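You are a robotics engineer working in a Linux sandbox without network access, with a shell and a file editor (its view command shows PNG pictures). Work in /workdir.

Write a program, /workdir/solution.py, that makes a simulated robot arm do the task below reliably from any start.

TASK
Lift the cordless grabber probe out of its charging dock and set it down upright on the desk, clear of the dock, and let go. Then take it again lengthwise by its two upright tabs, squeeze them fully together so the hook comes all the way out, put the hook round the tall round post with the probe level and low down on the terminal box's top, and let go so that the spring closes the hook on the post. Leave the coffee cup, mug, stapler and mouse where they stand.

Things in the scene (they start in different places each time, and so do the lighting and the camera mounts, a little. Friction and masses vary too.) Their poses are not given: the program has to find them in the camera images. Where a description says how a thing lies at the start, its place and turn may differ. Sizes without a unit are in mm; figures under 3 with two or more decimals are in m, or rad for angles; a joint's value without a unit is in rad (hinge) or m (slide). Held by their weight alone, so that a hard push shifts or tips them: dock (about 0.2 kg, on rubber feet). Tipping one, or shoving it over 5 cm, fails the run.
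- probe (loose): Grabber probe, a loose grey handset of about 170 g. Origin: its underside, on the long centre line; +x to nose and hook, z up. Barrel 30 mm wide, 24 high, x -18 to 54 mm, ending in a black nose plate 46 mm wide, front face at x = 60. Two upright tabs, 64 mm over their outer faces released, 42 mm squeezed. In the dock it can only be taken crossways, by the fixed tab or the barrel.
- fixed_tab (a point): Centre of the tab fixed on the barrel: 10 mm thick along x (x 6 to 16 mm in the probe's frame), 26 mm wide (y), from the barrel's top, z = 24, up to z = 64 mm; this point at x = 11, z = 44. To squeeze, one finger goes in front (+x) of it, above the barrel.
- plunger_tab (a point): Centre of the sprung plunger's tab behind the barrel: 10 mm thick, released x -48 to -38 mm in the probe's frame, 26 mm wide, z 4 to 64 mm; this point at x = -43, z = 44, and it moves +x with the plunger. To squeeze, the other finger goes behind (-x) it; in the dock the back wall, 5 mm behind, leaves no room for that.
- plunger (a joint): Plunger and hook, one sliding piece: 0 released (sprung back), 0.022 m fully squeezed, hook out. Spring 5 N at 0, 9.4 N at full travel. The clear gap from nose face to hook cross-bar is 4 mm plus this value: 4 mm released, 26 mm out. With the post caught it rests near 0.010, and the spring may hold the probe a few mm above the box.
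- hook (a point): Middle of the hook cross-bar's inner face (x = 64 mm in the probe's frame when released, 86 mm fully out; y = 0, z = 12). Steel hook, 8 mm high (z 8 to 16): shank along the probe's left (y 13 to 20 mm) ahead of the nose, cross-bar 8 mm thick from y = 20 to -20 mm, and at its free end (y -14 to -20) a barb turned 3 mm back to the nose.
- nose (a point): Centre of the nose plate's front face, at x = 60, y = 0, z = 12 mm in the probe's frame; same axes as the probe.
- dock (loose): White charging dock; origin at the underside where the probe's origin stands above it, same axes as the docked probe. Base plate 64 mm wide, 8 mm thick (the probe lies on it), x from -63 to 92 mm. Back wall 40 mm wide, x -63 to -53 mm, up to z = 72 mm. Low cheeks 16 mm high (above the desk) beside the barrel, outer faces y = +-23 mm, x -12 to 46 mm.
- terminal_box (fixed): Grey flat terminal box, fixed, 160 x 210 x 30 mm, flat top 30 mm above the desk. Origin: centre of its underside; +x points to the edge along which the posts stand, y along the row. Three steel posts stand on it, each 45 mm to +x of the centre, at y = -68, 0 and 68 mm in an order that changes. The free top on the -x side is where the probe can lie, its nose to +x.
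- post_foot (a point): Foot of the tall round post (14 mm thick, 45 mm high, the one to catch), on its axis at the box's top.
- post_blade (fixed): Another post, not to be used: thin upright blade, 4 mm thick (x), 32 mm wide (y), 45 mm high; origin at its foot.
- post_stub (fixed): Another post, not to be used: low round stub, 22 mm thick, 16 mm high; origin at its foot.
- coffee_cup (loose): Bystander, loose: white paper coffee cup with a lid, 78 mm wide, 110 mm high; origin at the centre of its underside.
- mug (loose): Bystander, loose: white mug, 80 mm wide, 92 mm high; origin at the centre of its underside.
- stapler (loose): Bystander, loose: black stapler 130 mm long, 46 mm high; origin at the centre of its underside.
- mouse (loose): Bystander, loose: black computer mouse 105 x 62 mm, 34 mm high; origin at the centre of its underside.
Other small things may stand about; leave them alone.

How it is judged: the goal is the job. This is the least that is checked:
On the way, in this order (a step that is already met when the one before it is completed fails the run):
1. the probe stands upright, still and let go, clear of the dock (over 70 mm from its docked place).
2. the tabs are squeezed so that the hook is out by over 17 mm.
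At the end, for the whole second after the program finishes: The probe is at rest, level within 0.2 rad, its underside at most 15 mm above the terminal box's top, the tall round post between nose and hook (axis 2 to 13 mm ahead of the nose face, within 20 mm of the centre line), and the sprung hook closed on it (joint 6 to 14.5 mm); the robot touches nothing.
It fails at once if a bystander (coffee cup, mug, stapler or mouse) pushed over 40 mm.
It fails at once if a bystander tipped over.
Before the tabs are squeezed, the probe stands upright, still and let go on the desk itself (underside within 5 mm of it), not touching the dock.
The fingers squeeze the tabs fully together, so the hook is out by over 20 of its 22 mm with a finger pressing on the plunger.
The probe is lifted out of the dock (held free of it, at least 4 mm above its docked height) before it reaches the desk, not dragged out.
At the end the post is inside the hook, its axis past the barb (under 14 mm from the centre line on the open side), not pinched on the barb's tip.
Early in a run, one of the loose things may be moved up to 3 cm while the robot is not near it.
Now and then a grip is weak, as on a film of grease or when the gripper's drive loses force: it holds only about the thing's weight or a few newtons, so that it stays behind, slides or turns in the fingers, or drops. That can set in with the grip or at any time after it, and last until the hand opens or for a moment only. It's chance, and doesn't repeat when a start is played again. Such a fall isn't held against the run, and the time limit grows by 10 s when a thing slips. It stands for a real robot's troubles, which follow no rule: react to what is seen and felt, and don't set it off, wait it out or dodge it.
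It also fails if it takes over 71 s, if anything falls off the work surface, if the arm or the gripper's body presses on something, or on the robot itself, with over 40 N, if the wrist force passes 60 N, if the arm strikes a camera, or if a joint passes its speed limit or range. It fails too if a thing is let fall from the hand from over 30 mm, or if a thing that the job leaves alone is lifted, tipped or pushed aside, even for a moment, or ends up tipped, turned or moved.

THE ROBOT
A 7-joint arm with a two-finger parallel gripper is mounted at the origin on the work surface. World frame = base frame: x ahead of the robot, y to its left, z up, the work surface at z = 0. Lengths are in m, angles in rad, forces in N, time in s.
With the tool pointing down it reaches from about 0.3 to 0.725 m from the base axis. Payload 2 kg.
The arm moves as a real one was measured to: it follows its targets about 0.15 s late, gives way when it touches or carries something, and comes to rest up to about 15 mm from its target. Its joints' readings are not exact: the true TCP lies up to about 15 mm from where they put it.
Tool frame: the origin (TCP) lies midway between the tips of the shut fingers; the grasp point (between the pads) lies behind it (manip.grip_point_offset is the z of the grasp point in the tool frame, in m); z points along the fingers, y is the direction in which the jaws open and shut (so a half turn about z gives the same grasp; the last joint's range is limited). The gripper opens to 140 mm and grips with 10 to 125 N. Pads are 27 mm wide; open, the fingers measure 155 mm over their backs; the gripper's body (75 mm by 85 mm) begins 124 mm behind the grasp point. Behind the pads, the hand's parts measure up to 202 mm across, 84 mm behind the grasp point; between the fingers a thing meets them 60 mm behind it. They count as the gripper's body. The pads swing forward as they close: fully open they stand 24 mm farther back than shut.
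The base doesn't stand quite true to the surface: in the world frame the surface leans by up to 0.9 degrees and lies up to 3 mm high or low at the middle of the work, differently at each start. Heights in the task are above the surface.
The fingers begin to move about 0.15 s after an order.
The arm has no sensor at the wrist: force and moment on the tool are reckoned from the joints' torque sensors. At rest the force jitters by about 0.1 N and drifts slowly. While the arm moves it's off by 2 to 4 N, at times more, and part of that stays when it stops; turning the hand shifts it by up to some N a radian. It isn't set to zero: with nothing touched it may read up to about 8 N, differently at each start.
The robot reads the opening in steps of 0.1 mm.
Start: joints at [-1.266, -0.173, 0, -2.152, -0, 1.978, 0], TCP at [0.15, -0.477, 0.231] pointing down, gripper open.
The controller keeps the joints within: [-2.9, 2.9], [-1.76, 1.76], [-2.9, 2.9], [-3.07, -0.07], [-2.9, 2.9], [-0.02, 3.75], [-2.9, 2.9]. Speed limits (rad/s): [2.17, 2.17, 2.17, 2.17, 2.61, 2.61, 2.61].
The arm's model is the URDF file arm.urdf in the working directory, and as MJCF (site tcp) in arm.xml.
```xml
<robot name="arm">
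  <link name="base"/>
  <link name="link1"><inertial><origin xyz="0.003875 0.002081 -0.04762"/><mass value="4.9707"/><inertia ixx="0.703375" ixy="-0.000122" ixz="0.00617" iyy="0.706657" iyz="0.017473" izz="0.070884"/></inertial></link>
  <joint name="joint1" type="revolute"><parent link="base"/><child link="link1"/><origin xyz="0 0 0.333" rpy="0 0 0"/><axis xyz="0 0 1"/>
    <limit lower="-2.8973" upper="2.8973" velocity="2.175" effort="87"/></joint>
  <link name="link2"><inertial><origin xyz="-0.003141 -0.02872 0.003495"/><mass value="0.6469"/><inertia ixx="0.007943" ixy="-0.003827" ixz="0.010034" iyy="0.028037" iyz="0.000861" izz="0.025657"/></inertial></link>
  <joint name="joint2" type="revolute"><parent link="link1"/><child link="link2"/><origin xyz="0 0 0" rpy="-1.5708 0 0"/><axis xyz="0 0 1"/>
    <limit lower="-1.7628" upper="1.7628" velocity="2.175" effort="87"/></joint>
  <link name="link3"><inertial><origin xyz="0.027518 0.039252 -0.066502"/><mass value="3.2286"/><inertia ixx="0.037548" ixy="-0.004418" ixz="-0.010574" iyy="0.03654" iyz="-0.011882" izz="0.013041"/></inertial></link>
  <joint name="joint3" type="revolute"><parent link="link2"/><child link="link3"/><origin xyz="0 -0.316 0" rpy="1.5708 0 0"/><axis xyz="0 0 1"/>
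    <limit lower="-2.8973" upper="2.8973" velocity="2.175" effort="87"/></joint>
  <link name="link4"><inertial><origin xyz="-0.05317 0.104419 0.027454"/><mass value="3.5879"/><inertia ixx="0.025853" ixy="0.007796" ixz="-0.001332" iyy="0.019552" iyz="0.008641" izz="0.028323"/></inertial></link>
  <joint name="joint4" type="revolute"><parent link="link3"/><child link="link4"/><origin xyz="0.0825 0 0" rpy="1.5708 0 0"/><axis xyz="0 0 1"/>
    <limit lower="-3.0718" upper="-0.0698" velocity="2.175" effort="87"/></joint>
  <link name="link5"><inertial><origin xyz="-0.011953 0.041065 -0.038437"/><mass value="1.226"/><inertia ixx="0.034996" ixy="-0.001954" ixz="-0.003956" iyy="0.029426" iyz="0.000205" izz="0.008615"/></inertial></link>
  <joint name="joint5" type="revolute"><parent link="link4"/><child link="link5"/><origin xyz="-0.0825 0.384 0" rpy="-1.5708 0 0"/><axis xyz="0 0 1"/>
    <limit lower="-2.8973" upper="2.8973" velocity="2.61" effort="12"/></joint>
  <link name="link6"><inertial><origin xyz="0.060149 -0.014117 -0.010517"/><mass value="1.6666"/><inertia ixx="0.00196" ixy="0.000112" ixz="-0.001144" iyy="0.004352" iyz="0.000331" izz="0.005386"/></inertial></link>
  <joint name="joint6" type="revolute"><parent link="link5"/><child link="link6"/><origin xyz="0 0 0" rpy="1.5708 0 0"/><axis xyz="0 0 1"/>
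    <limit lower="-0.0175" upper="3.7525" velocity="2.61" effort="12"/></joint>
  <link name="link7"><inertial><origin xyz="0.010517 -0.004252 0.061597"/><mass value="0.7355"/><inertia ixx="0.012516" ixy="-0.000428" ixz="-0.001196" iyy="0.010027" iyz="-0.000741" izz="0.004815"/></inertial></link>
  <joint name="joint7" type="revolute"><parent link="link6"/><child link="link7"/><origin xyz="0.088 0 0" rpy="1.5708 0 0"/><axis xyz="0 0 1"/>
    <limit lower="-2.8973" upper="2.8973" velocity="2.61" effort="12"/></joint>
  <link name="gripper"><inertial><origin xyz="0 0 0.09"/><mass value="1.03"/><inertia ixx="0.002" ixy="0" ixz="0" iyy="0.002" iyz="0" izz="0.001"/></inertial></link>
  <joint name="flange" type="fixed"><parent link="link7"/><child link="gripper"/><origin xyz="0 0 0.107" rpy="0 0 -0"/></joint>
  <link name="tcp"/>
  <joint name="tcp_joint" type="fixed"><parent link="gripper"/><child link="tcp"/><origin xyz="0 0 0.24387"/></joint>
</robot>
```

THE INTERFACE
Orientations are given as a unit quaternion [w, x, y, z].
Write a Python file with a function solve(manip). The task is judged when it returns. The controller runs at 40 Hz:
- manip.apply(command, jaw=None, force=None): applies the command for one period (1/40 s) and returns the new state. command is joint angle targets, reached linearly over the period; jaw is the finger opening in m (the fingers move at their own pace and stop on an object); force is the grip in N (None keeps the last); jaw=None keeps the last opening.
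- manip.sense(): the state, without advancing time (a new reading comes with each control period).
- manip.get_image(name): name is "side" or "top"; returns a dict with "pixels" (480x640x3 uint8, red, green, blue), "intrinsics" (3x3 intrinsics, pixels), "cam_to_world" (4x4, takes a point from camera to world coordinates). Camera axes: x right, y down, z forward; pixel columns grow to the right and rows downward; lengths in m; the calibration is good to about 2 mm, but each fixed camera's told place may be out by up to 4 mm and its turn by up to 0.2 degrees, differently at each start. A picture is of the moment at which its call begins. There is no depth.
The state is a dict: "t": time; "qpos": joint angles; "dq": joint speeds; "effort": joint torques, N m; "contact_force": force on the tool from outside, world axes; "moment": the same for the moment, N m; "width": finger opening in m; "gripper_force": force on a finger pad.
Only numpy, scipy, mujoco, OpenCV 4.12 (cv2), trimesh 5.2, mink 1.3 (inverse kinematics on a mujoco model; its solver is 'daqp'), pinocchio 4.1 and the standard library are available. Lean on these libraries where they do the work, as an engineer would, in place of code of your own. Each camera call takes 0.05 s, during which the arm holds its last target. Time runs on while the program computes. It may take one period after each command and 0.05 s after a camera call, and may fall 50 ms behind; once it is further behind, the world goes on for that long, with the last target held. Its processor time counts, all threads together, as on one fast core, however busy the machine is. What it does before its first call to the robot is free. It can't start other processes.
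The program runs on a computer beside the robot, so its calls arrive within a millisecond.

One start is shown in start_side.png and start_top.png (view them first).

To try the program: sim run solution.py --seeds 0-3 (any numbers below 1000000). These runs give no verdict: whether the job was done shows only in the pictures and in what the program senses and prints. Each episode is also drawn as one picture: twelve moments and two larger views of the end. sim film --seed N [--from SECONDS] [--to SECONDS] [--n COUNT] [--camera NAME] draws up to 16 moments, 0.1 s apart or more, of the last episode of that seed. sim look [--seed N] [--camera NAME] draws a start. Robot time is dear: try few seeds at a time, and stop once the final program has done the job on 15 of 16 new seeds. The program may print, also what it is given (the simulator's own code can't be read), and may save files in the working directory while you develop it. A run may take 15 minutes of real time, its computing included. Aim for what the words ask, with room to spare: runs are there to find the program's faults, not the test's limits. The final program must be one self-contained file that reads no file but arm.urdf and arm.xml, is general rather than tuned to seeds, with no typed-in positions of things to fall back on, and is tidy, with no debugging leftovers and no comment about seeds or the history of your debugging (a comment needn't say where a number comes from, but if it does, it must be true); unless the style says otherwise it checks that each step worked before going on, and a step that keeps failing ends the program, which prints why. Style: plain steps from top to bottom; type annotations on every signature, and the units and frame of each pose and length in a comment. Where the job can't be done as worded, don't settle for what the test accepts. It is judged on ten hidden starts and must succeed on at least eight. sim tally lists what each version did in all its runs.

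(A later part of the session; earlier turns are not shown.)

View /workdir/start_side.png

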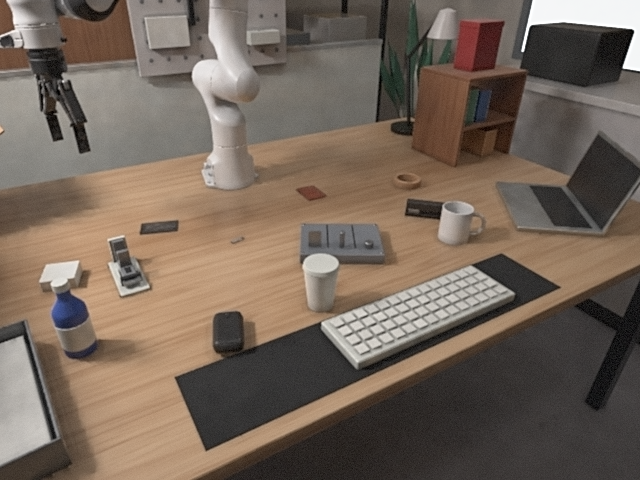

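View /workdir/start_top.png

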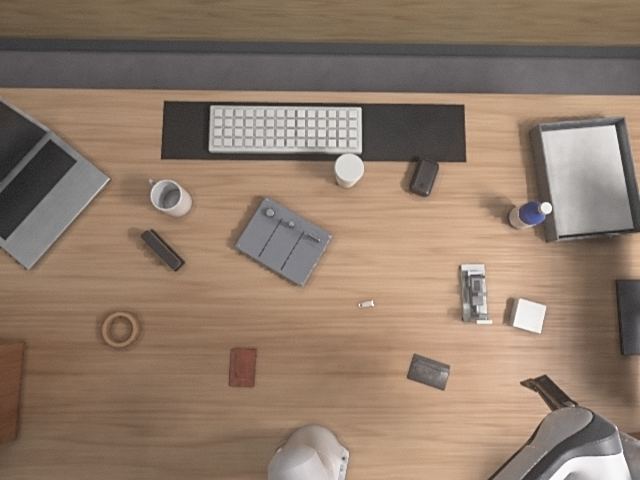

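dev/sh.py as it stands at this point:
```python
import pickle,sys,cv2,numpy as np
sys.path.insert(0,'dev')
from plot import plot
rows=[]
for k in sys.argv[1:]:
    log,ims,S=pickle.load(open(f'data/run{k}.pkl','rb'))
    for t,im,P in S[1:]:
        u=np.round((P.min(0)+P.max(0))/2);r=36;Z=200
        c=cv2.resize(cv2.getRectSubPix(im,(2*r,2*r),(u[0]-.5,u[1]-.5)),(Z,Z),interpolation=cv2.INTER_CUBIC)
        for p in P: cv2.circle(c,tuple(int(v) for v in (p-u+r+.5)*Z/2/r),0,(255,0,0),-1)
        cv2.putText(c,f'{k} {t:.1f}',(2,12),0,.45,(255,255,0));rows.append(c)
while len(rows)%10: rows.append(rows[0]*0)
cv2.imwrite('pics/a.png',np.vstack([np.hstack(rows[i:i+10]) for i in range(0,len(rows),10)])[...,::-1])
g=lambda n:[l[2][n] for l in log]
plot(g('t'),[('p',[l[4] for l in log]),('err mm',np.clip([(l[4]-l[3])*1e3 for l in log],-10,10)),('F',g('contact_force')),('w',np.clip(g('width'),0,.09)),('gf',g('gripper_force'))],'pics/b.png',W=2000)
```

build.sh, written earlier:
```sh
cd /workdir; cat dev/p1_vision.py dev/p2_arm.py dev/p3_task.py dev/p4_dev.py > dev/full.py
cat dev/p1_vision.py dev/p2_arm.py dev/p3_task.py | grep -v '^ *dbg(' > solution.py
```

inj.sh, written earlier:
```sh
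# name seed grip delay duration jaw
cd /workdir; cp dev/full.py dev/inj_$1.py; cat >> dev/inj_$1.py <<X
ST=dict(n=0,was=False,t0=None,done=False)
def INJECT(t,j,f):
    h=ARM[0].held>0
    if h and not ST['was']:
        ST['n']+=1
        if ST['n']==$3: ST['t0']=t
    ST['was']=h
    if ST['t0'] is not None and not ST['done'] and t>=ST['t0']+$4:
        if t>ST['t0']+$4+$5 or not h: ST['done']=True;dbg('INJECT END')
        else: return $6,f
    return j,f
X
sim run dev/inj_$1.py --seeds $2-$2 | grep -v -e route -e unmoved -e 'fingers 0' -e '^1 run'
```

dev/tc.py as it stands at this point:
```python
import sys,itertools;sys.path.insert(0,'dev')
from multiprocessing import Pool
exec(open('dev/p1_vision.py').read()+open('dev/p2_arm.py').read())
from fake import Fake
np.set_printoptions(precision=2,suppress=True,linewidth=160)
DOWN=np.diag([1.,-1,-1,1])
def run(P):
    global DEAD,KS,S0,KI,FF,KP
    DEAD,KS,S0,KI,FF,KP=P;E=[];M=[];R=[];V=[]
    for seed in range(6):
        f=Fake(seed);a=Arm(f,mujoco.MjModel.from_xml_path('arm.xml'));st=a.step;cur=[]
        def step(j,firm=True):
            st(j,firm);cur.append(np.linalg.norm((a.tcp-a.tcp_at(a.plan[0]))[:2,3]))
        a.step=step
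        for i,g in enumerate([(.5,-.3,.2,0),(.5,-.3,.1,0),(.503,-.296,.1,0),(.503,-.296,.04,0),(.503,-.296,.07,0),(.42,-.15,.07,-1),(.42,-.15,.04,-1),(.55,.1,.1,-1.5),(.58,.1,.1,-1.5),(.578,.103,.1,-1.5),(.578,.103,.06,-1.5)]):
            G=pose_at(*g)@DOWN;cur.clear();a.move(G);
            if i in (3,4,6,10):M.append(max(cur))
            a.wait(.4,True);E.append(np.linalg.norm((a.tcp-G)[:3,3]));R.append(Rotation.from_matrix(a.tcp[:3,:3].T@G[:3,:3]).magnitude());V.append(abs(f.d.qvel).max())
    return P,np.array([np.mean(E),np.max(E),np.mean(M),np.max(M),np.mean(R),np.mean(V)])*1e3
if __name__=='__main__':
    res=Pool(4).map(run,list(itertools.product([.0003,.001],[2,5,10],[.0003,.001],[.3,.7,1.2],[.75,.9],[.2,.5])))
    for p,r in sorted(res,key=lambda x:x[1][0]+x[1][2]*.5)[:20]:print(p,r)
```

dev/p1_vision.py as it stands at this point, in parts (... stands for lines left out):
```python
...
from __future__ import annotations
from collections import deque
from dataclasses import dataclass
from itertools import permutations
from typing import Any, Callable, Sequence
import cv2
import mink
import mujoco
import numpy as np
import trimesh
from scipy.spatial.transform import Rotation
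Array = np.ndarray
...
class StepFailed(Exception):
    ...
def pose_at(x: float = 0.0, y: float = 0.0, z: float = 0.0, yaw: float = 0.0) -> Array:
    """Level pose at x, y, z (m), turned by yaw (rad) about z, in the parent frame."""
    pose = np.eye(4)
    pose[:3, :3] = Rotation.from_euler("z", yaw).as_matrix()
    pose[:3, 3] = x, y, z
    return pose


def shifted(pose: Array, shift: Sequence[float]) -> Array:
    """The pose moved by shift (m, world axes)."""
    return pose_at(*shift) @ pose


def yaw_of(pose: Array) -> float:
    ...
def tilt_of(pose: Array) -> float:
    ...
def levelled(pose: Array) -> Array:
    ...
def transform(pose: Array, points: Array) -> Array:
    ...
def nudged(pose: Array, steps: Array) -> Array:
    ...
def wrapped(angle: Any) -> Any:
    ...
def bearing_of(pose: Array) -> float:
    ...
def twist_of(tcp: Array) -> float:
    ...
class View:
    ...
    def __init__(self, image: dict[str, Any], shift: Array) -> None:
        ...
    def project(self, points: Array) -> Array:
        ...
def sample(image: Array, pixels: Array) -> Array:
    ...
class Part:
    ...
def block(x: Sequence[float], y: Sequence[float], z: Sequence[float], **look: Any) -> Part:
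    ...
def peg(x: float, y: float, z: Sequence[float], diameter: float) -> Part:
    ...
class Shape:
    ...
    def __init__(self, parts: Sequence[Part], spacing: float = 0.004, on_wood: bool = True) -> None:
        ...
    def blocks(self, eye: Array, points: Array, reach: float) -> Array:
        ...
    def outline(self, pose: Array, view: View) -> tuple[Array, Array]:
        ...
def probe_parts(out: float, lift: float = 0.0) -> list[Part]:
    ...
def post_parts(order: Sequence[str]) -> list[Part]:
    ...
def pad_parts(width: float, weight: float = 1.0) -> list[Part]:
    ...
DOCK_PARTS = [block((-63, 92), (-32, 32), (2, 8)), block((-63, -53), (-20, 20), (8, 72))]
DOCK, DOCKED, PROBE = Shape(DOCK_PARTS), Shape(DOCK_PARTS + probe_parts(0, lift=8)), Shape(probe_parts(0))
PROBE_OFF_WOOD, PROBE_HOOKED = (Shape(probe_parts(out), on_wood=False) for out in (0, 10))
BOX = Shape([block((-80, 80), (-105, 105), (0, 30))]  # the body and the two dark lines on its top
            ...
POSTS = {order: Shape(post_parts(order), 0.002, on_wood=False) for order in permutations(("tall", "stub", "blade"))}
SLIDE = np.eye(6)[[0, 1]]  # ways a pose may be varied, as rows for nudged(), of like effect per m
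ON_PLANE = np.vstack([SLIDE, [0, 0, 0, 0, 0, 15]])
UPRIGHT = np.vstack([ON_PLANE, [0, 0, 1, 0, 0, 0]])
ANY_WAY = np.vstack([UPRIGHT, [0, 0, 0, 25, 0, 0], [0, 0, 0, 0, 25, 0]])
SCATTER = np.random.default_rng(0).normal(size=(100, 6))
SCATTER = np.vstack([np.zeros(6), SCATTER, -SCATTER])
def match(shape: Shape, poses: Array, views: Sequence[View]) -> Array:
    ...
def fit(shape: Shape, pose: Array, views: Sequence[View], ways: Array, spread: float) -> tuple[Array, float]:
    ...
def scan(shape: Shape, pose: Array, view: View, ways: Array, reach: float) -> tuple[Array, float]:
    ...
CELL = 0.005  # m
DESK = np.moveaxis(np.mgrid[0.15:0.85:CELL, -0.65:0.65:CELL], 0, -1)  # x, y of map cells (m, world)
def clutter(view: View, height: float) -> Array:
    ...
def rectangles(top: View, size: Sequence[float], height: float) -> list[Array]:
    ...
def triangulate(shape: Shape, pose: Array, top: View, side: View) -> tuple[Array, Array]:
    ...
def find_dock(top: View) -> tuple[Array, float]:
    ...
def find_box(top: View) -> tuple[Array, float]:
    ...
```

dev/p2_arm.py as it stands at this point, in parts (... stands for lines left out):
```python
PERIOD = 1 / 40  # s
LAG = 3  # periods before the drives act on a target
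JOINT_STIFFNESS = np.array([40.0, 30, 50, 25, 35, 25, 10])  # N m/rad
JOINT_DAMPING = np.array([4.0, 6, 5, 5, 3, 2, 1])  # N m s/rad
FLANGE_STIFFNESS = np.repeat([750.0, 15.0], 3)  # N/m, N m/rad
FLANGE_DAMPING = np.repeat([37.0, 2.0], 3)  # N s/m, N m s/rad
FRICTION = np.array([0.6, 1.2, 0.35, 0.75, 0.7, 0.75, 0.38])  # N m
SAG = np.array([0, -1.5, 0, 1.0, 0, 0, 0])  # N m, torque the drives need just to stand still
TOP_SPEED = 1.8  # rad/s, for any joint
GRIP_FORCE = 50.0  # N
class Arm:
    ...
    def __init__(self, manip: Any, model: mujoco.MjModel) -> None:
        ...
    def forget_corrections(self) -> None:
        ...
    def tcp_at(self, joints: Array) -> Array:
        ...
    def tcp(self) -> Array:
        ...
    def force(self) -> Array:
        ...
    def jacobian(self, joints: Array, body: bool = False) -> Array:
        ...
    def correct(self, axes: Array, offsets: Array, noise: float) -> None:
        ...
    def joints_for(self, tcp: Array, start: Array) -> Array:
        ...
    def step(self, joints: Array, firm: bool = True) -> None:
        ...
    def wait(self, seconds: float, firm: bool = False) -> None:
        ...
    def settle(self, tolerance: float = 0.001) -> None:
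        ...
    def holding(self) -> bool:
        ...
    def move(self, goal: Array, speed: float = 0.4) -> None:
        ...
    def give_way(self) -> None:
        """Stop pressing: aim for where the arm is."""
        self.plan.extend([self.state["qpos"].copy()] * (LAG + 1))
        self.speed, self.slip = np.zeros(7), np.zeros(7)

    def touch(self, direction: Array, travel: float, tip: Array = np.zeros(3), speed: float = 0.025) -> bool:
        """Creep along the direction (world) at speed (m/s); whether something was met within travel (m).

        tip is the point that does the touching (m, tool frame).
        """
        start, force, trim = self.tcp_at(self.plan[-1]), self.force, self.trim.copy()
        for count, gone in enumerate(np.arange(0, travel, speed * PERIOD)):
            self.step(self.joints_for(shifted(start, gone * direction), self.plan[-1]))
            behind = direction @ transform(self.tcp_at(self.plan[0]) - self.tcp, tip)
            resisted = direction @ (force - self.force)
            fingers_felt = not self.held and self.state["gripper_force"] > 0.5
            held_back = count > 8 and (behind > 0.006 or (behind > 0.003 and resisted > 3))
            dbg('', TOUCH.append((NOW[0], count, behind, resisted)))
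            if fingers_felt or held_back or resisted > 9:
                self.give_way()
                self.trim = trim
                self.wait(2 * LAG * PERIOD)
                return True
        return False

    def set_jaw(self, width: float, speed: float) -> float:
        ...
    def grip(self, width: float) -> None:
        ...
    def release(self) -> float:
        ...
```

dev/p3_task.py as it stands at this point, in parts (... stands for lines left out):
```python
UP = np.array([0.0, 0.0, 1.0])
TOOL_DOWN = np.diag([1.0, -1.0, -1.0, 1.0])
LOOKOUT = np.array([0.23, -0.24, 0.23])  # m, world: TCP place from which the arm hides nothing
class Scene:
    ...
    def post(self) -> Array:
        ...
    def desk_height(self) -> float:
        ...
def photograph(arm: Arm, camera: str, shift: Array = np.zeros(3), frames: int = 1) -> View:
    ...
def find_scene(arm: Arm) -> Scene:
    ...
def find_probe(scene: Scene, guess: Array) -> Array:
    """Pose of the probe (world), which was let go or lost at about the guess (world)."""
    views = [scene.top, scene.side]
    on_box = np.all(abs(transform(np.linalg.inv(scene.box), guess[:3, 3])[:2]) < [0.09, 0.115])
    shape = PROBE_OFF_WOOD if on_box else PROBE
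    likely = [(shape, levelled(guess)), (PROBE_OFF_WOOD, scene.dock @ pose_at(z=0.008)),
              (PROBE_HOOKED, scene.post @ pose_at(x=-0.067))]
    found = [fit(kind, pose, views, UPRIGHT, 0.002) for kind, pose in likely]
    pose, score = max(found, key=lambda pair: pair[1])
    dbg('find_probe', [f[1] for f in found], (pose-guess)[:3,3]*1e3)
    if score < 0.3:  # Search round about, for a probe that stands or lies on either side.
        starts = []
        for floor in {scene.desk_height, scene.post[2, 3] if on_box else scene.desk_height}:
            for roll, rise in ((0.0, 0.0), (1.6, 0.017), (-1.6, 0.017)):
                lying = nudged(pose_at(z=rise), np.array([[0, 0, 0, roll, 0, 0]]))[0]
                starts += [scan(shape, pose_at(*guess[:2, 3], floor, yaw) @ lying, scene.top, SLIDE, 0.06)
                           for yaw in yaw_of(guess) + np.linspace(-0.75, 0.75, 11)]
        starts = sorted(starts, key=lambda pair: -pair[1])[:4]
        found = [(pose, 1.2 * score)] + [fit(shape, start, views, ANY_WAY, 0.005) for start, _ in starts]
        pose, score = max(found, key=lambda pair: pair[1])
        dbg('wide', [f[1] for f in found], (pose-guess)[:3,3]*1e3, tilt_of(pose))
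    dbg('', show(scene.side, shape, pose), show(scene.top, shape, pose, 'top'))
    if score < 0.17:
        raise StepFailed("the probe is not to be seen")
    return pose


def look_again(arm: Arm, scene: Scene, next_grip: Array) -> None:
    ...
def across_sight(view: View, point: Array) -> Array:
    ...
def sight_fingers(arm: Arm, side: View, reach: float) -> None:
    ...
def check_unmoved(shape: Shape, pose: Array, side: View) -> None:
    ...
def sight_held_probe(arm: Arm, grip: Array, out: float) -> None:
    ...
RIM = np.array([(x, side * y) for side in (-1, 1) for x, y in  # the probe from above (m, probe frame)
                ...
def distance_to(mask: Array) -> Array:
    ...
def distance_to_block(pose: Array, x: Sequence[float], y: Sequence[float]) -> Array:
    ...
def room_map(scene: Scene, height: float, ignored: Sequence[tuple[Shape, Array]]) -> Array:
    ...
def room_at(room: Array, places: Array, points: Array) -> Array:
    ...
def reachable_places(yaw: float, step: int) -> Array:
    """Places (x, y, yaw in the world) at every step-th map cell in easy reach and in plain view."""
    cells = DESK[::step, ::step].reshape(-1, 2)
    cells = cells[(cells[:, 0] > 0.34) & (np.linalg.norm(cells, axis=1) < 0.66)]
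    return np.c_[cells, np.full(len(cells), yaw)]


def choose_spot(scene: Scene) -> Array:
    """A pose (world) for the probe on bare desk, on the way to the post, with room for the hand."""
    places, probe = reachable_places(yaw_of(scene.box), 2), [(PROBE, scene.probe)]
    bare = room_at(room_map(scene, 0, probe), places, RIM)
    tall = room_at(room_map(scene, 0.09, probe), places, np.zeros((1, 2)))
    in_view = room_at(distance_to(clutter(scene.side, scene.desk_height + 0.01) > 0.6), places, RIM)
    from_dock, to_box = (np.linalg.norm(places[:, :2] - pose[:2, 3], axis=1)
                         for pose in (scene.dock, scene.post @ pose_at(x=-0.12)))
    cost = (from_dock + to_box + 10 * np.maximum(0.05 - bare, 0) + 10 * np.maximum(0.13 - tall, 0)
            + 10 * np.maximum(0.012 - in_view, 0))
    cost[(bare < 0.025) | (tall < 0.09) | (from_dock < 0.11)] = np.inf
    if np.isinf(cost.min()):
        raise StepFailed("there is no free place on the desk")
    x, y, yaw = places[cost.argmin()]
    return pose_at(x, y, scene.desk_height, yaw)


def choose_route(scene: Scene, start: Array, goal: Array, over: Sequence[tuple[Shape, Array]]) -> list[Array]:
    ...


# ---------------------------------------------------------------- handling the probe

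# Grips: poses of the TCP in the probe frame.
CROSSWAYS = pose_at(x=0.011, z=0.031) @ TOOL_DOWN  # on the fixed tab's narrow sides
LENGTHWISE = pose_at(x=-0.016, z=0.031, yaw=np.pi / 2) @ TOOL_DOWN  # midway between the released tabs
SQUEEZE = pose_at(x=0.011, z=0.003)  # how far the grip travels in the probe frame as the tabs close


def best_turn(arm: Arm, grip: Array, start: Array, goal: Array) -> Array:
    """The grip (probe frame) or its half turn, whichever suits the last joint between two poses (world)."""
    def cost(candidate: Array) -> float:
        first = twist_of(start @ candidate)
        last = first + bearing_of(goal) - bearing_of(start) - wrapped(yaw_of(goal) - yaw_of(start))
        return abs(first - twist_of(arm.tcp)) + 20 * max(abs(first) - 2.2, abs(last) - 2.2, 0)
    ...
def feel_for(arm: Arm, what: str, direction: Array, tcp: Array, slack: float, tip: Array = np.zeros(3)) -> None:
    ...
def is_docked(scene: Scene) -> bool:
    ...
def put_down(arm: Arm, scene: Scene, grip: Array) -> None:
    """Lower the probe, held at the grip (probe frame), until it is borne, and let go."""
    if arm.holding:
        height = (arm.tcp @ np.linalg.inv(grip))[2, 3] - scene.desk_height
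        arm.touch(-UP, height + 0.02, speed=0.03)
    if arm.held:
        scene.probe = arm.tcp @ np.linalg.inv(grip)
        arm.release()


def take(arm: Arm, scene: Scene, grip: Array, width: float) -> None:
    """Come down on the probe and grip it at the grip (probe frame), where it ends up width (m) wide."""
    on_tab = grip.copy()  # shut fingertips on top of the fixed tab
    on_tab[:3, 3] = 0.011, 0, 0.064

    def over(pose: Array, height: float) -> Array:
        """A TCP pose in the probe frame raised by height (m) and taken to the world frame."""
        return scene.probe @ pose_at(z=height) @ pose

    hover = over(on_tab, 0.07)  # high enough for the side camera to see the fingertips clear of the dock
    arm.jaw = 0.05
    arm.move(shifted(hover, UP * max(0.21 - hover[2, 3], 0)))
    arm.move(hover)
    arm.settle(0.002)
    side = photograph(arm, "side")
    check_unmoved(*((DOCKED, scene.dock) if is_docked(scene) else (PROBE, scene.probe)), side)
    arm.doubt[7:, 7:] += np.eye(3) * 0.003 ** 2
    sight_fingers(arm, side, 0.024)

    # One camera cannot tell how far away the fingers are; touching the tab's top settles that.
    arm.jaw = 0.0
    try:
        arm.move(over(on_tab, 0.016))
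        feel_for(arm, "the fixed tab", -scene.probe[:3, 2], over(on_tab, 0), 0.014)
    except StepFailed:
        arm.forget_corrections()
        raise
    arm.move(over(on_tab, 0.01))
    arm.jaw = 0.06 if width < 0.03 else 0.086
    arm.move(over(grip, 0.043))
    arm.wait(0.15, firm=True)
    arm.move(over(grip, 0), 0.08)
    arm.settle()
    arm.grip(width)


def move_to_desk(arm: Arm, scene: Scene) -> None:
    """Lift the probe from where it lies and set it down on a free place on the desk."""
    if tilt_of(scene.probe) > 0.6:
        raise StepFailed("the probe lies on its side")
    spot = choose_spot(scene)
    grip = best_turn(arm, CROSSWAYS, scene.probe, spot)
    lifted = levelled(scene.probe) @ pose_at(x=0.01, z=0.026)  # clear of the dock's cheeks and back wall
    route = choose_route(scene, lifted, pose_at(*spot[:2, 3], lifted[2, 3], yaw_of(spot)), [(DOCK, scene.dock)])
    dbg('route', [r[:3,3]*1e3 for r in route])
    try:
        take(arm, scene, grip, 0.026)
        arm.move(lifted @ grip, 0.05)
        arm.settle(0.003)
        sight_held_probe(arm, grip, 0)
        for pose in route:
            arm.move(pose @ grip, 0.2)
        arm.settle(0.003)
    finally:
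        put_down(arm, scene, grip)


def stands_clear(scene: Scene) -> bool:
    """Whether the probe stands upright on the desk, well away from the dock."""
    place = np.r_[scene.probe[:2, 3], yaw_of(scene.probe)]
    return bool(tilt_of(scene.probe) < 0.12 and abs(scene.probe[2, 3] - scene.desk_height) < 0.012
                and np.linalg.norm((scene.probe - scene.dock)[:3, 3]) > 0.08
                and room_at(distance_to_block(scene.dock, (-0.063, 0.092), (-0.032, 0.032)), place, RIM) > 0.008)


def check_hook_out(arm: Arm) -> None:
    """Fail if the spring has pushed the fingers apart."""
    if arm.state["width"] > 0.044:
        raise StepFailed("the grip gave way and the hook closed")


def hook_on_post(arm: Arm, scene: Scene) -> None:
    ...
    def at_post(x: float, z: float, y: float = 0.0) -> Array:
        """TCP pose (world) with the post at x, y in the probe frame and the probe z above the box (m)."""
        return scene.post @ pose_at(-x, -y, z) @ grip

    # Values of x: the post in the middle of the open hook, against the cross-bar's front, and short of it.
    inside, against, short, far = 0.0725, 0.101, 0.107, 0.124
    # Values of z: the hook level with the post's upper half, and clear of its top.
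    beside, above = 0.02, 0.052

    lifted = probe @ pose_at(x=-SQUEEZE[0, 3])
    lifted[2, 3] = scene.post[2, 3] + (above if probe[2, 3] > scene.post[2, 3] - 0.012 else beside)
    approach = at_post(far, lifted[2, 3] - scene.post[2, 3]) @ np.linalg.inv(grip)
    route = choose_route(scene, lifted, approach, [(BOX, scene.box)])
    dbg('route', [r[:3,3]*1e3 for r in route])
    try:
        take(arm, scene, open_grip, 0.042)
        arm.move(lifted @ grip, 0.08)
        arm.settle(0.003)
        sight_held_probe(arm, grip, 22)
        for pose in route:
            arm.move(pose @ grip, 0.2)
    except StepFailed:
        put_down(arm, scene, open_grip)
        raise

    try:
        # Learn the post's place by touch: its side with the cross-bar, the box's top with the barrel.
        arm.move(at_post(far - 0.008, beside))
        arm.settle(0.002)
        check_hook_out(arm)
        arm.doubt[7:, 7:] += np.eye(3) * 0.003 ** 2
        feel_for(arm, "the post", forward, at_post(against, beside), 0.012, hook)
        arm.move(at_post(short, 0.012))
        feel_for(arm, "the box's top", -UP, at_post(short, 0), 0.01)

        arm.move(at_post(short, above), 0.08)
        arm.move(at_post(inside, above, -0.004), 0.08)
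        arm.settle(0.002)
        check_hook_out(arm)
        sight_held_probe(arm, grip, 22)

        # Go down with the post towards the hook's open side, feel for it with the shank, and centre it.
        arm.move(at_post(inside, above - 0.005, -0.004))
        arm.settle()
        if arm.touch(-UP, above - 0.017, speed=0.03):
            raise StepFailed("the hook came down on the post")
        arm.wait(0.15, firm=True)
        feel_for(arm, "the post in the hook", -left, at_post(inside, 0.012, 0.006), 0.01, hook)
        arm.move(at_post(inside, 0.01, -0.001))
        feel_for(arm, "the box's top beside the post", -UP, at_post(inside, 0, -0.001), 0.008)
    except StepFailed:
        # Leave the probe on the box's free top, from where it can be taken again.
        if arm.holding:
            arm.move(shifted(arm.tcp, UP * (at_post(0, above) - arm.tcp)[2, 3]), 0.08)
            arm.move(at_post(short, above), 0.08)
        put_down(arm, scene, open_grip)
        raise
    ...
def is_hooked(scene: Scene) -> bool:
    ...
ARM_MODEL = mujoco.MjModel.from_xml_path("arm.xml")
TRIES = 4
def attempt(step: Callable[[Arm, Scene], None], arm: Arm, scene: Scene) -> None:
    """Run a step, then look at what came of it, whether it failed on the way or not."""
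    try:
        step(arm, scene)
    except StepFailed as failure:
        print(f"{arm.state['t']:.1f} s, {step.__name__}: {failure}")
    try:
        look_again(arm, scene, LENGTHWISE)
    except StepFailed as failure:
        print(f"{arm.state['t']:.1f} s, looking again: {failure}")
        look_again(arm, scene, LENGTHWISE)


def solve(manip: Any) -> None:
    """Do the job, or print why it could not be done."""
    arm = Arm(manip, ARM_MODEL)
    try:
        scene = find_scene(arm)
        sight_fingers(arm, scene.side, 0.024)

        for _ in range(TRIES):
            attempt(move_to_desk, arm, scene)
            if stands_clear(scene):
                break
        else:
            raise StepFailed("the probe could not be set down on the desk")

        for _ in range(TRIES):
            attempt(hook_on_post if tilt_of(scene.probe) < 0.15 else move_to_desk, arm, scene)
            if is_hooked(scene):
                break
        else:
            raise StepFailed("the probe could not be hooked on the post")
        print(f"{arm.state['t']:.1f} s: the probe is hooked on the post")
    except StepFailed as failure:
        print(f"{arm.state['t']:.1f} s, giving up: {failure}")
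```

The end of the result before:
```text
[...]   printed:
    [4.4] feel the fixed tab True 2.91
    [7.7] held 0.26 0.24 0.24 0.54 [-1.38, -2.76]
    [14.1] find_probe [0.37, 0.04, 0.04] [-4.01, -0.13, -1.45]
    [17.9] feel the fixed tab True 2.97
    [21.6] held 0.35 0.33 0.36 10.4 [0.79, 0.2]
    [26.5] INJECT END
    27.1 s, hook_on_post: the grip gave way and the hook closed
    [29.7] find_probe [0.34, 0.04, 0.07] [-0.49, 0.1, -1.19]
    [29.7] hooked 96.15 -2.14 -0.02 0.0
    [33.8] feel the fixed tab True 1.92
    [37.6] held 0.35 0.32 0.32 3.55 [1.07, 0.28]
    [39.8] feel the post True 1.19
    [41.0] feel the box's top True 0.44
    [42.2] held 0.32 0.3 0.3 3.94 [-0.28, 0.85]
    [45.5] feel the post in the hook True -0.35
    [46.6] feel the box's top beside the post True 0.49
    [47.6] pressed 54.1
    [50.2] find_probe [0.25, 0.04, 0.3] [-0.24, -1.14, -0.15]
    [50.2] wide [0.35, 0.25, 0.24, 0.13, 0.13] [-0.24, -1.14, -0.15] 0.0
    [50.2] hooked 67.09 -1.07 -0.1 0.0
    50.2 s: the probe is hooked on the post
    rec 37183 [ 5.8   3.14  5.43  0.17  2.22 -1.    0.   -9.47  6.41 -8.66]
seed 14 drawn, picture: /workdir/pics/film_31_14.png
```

```bash
cd /workdir; python3 dev/sh.py 15780 93921 55945; sim film --seed 12 --from 22.8 --to 24.3 --n 12 --camera side
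```

View /workdir/pics/a.png

```text
picture: /workdir/pics/part_0_12.png
```

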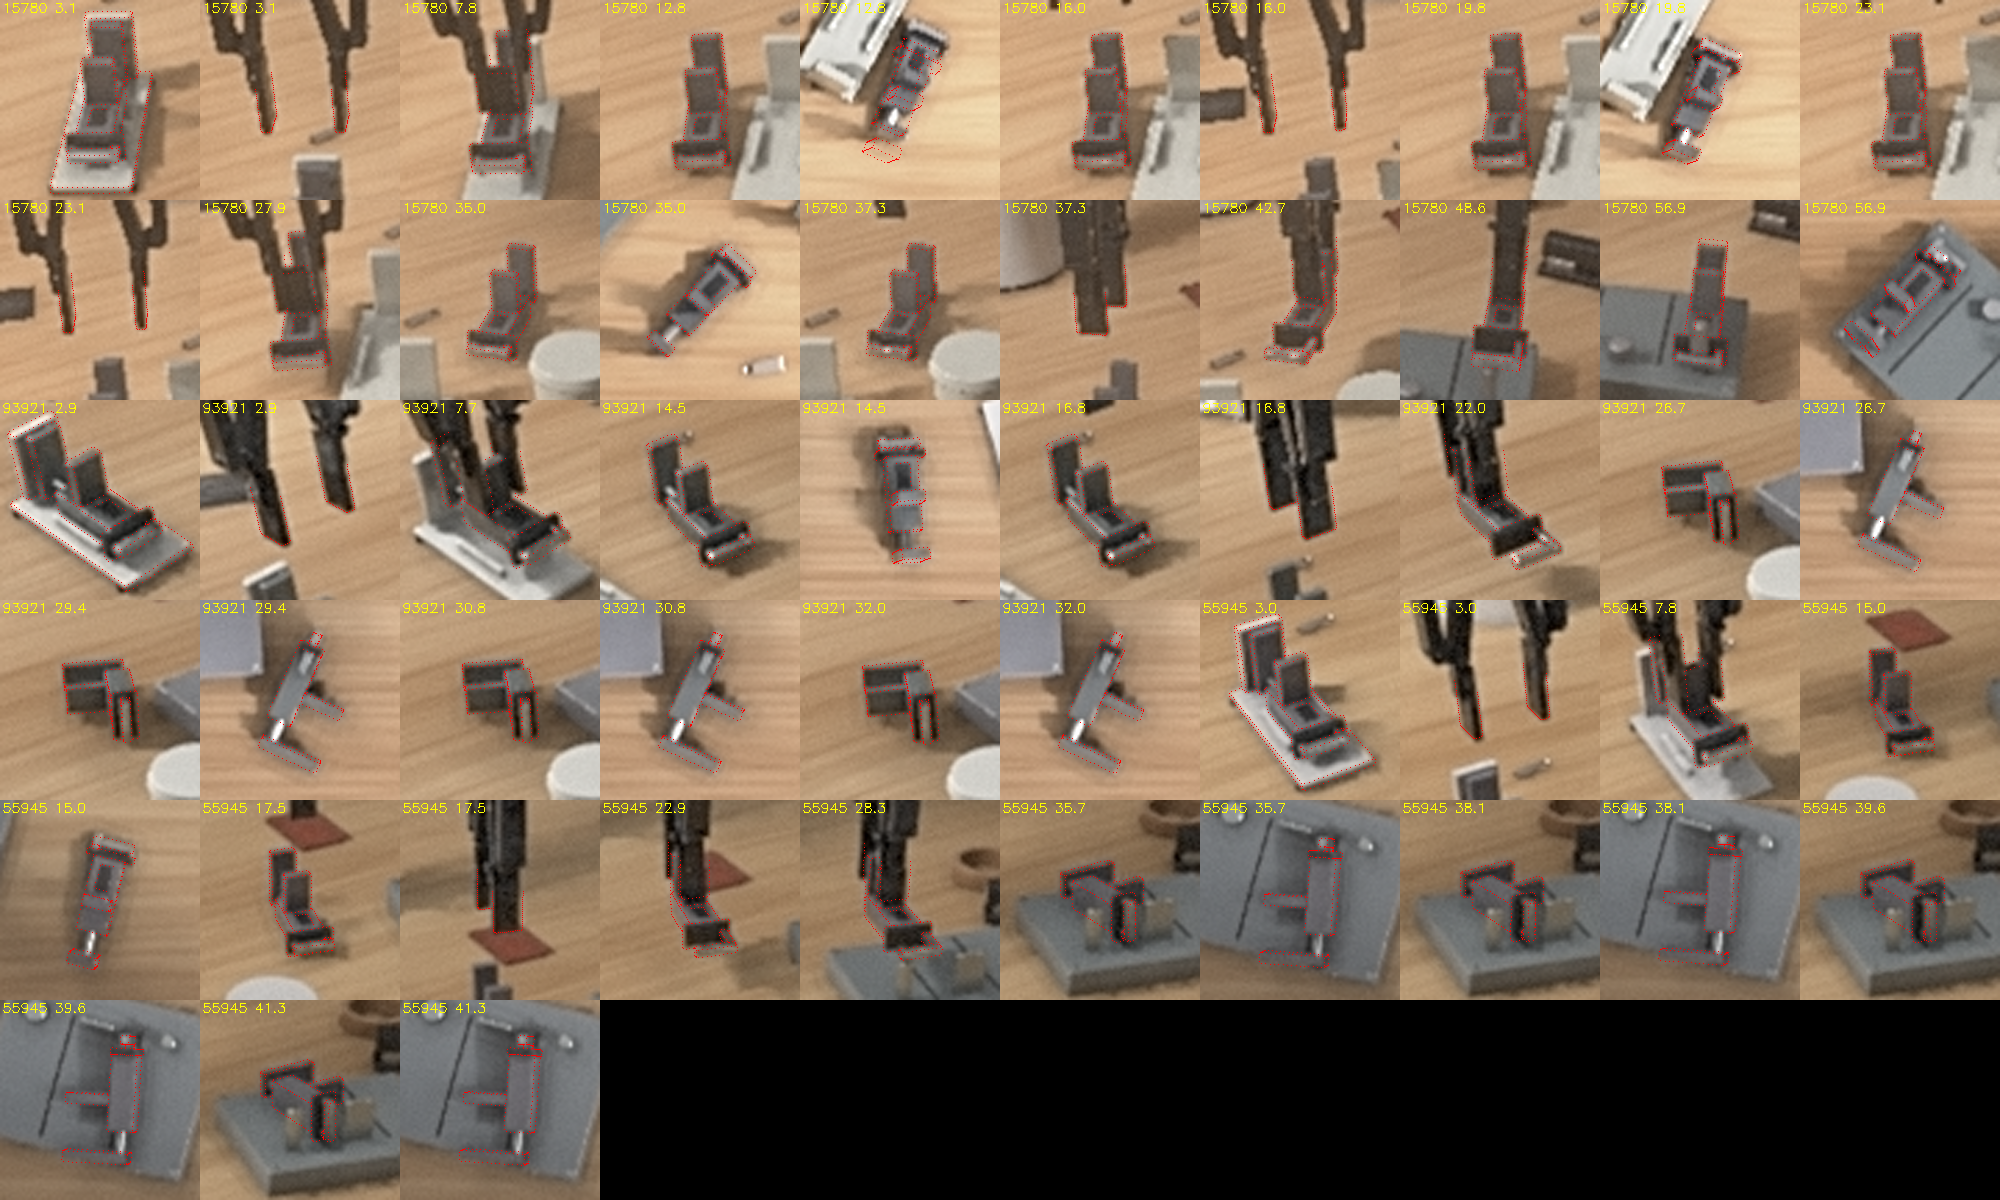

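```bash
cd /workdir; python3 - <<'E'
def sub(s,a,b):
    assert a in s, a
    return s.replace(a,b)
s=open('dev/p1_vision.py').read()
s=sub(s,'''def shifted(''','''def rolled(angle: float) -> Array:
    """Pose turned by the angle (rad) about the parent frame's x axis."""
    pose = np.eye(4)
    pose[:3, :3] = Rotation.from_euler("x", angle).as_matrix()
    return pose


def shifted(''')
open('dev/p1_vision.py','w').write(s)
s=open('dev/p2_arm.py').read()
s=sub(s,"if fingers_felt or held_back or resisted > 9:","if fingers_felt or held_back or resisted > 9 or (self.held and not self.holding):")
s=sub(s,"        tip is the point that does the touching (m, tool frame).","        tip is the point that does the touching (m, tool frame). Losing the probe also ends the move.")
open('dev/p2_arm.py','w').write(s)
s=open('dev/p3_task.py').read()
s=sub(s,'''                lying = nudged(pose_at(z=rise), np.array([[0, 0, 0, roll, 0, 0]]))[0]
                starts += [scan(shape, pose_at(*guess[:2, 3], floor, yaw) @ lying, scene.top, SLIDE, 0.06)
''','''                starts += [scan(shape, pose_at(*guess[:2, 3], floor + rise, yaw) @ rolled(roll), scene.top, SLIDE, 0.081)
''')
s=sub(s,'''def choose_spot(scene: Scene) -> Array:
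    """A pose (world) for the probe on bare desk, on the way to the post, with room for the hand."""''','''def choose_spot(scene: Scene, lean: float = 0.0) -> Array:
    """A pose (world) on bare desk on the way to the post, with room for a hand leaning out to y = lean (m)."""''')
s=sub(s,"room_map(scene, 0.09, probe), places, np.zeros((1, 2)))","room_map(scene, 0.09, probe), places, np.array([[0, 0], [0, lean]]))")
s=sub(s,'''    if tilt_of(scene.probe) > 0.6:
        raise StepFailed("the probe lies on its side")
''','')
s=sub(s,'''def stands_clear(''','''def stand_up(arm: Arm, scene: Scene) -> None:
    """Take a probe that has fallen on its side by the fixed tab's faces and stand it on the desk."""
    if abs(scene.probe[2, 1]) < 0.8:
        raise StepFailed("the probe lies neither upright nor on its side")
    upper = np.sign(scene.probe[2, 1])  # the side (of y, probe frame) that faces up
    spot = choose_spot(scene, 0.1 * upper)

    # The hand leans 45 degrees one way to take the probe and 45 degrees the other way to stand it.
    upright_hand = best_turn(arm, pose_at(yaw=np.pi / 2) @ TOOL_DOWN, levelled(scene.probe), spot)
    grip = pose_at(0.011, 0.003 * upper, 0.044) @ rolled(-upper * np.pi / 4) @ upright_hand
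    tcp = scene.probe @ grip
    hand = transform(tcp, np.outer([0.08, 0.14, 0.2, 0.3], -UP))[:, :2]  # m, world: along the hand's axis
    tall = room_map(scene, 0.09, [(PROBE, scene.probe), (BOX, scene.box)])
    if room_at(tall, np.zeros(3), hand[:3]) < 0.06 or np.linalg.norm(hand[3]) < 0.25:
        raise StepFailed("there is no room to reach the fallen probe")
    height = scene.desk_height + 0.14  # m, world: with the TCP here the probe clears the posts and the dock
    lifted = pose_at(*tcp[:2, 3], height, yaw_of(scene.probe))
    route = choose_route(scene, lifted, pose_at(*spot[:2, 3], height, yaw_of(spot)), [(BOX, scene.box)])

    try:
        approach(arm, scene, tcp @ pose_at(z=-0.07), jaw=0.04)
        arm.move(tcp, 0.08)
        arm.settle()
        arm.grip(0.01)
        arm.move(shifted(tcp, 0.03 * UP), 0.08)
        for pose in (lifted, *route):
            arm.move(pose @ upright_hand, 0.2)
        arm.move(spot @ pose_at(z=0.025) @ grip, 0.1)
        arm.settle(0.003)
    finally:
        put_down(arm, scene, grip)


def stands_clear(''')
a=s.index("    hover = over(on_tab, 0.07)");b=s.index("    # One camera cannot")
s=s[:a]+'''    # Stop high enough for the side camera to see the fingertips clear of the dock.
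    side = approach(arm, scene, over(on_tab, 0.07), jaw=0.05)
    check_unmoved(*((DOCKED, scene.dock) if is_docked(scene) else (PROBE, scene.probe)), side)

'''+s[b:]
s=sub(s,"approach(arm, scene, ","approach(arm, ")
s=sub(s,'''def take(''','''def approach(arm: Arm, tcp: Array, jaw: float) -> View:
    """Come down from above to the TCP pose (world), open by jaw (m); sight the fingers in a new side view."""
    arm.jaw = jaw
    arm.move(shifted(tcp, UP * max(0.21 - tcp[2, 3], 0)))
    arm.move(tcp)
    arm.settle(0.002)
    side = photograph(arm, "side")
    arm.doubt[7:, 7:] += np.eye(3) * 0.003 ** 2
    sight_fingers(arm, side, 0.024)
    return side


def take(''')
s=sub(s,"    approach = at_post(far","    arrival = at_post(far");s=sub(s,"lifted, approach, [","lifted, arrival, [")
s=sub(s,'''        feel_for(arm, "the post in the hook", -left, at_post(inside, 0.012, 0.006), 0.01, hook)
        arm.move(at_post(inside, 0.01, -0.001))
''','''        if arm.state["width"] < HOOK_OUT:
            feel_for(arm, "the post in the hook", -left, at_post(inside, 0.012, 0.006), 0.01, hook)
            arm.move(at_post(inside, 0.01, -0.001))
''')
s=sub(s,'if arm.state["width"] > 0.044:','if arm.state["width"] > HOOK_OUT:')
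s=sub(s,"as the tabs close\n","as the tabs close\nHOOK_OUT = 0.043  # m, the widest opening at which the tabs count as squeezed\n")
s=sub(s,'''        if arm.holding:
            arm.move(shifted(arm.tcp, UP * (at_post(0, above) - arm.tcp)[2, 3]), 0.08)
            arm.move(at_post(short, above), 0.08)
        put_down(arm, scene, open_grip)
        raise
''','''        try:
            if arm.holding and forward @ (arm.tcp - at_post(short, 0))[:3, 3] > 0.01:
                arm.move(shifted(arm.tcp, UP * (at_post(0, above) - arm.tcp)[2, 3]), 0.08)
                arm.move(at_post(short, above), 0.08)
            if arm.holding:
                arm.move(at_post(short, (arm.tcp - at_post(0, 0))[2, 3]), 0.08)
        finally:
            put_down(arm, scene, open_grip)
        raise
''')
s=sub(s,'''    """Run a step, then look at what came of it, whether it failed on the way or not."""
''','''    """Run a step, then look at what came of it. A probe that is not level is put right instead."""
    if tilt_of(scene.probe) > 0.15:
        step = stand_up if tilt_of(scene.probe) > 0.7 else move_to_desk
''')
s=sub(s,"attempt(hook_on_post if tilt_of(scene.probe) < 0.15 else move_to_desk, arm, scene)","attempt(hook_on_post, arm, scene)")
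open('dev/p3_task.py','w').write(s)
E
sh dev/build.sh; sh dev/inj.sh c 12 2 1.7 0.4 0.072;  sh dev/inj.sh d 13 2 6.2 0.4 0.072
cat > dev/mvd.py <<'E'
import pickle,glob,cv2,numpy as np
T=[]
for f in sorted(glob.glob('data/run*.pkl')):
    log,ims,S=pickle.load(open(f,'rb'));g=lambda n,a:[i for i in ims if i[1]==n and i[0]>=a]
    d=lambda a,b:np.clip(cv2.blur(abs(a[2]['pixels']*1.-b[2]['pixels']).mean(2),(3,3))*3,0,255).astype(np.uint8)
    if not g('top',5):continue
    t=np.hstack([d(g('side',0)[0],g('side',1)[0])[170:400,:520],d(g('top',0)[0],g('top',5)[0])[130:360,100:580]]);t=cv2.resize(t,None,fx=.62,fy=.62);cv2.putText(t,f[8:13],(0,12),0,.4,255);T.append(t)
while len(T)%3:T.append(T[0]*0)
cv2.imwrite('pics/a.png',np.vstack([np.hstack(T[i:i+3]) for i in range(0,len(T),3)]))
E
python3 dev/mvd.py
```

View /workdir/pics/a.png

```text
seed 12: ran (64.09 s, 1.39 s of it while the program computed)
  peaks (forces smoothed over 0.04 s; joint_speed as a share of its limit): {'wrist_N': 6.94, 'joint_speed': 0.73}
  printed:
    [4.4] feel the fixed tab True 3.06
    [7.6] held 0.28 0.28 0.28 1.61 [0.05, -0.97]
    [14.5] find_probe [0.39, 0.06, 0.02] [-1.95, -1.26, -1.32]
    [18.2] feel the fixed tab True 1.79
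    [22.0] held 0.39 0.4 0.41 3.99 [1.63, -0.24]
    [23.3] INJECT END
    24.3 s, hook_on_post: the probe slipped out of the fingers
    [26.7] find_probe [0.02, 0.06, 0.02] [66.88, -371.13, -47.3]
    [26.7] wide [0.07, 0.34, 0.21, 0.13, 0.12] [-26.34, -48.69, -39.64] 1.57
    [26.7] hooked 101.55 2.76 -115.45 1.57
    [41.4] find_probe [0.38, 0.06, 0.02] [-0.08, -3.81, -0.7]
    [41.4] hooked 109.76 255.54 29.96 0.0
    [45.1] feel the fixed tab True -0.42
    [48.9] held 0.4 0.39 0.39 4.83 [1.49, -0.79]
    [52.1] feel the post True 1.25
    [53.4] feel the box's top True -1.67
    [54.6] held 0.35 0.35 0.35 3.32 [-1.85, -0.49]
    [58.0] feel the post in the hook True 2.11
    [59.0] feel the box's top beside the post True 0.55
    [60.1] pressed 54.1
    [62.6] find_probe [0.26, 0.06, 0.31] [-0.35, -0.78, -0.9]
    [62.6] hooked 66.67 -2.16 0.62 0.0
    62.6 s: the probe is hooked on the post
    rec 93921 [ 4.33  2.81  5.18 -0.12  4.78  6.51 -0.   -6.64  2.02 -1.96]
seed 12 drawn, picture: /workdir/pics/film_32_12.png
seed 13: ran (41.49 s, 4.92 s of it while the program computed)
  peaks (forces smoothed over 0.04 s; joint_speed as a share of its limit): {'wrist_N': 11.68, 'joint_speed': 0.68}
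  printed:
    [4.5] feel the fixed tab True 1.42
    [7.8] held 0.3 0.31 0.32 3.56 [-1.06, -1.76]
    [15.0] find_probe [0.34, 0.07, 0.03] [-3.21, -3.67, -0.71]
    [19.0] feel the fixed tab True 1.59
    [23.1] held 0.38 0.42 0.42 1.62 [1.55, -0.54]
    [26.0] feel the post True 0.97
    [27.2] feel the box's top True 0.35
    [28.6] INJECT END
    29.6 s, hook_on_post: the probe slipped out of the fingers
    [32.0] find_probe [0.03, 0.07, 0.03] [29.94, -405.86, -80.72]
    [32.0] wide [0.08, 0.31, 0.31, 0.31, 0.31] [-4.71, 11.64, -40.08] 1.52
    [32.0] hooked 62.62 19.08 -34.32 1.52
    32.0 s, stand_up: there is no free way for the probe
    [34.5] find_probe [0.06, 0.07, 0.03] [34.49, -417.69, -40.02]
    [34.5] wide [0.08, 0.31, 0.25, 0.31, 0.15] [-0.02, 0.25, -0.58] 1.52
    [34.5] hooked 62.48 18.81 -34.75 1.52
    34.5 s, stand_up: there is no free way for the probe
    [36.6] find_probe [0.06, 0.07, 0.03] [34.4, -417.79, -39.61]
    [36.6] wide [0.08, 0.32, 0.21, 0.32, 0.27] [0.42, -0.94, 1.35] 1.56
    [36.6] hooked 61.7 21.68 -33.43 1.56
    36.6 s, stand_up: there is no free way for the probe
    [39.0] find_probe [0.06, 0.07, 0.03] [33.71, -416.76, -40.79]
    [39.0] wide [0.08, 0.31, 0.31, 0.1, 0.15] [-0.59, 1.26, -1.55] 1.51
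    [39.0] hooked 63.0 17.97 -34.79 1.51
    39.0 s, giving up: the probe could not be hooked on the post
    rec 55945 [ 3.93 -0.83  2.72  1.41  2.17 -1.99 -0.   -4.03  5.61 -0.04]
seed 13 drawn, picture: /workdir/pics/film_33_13.png
```

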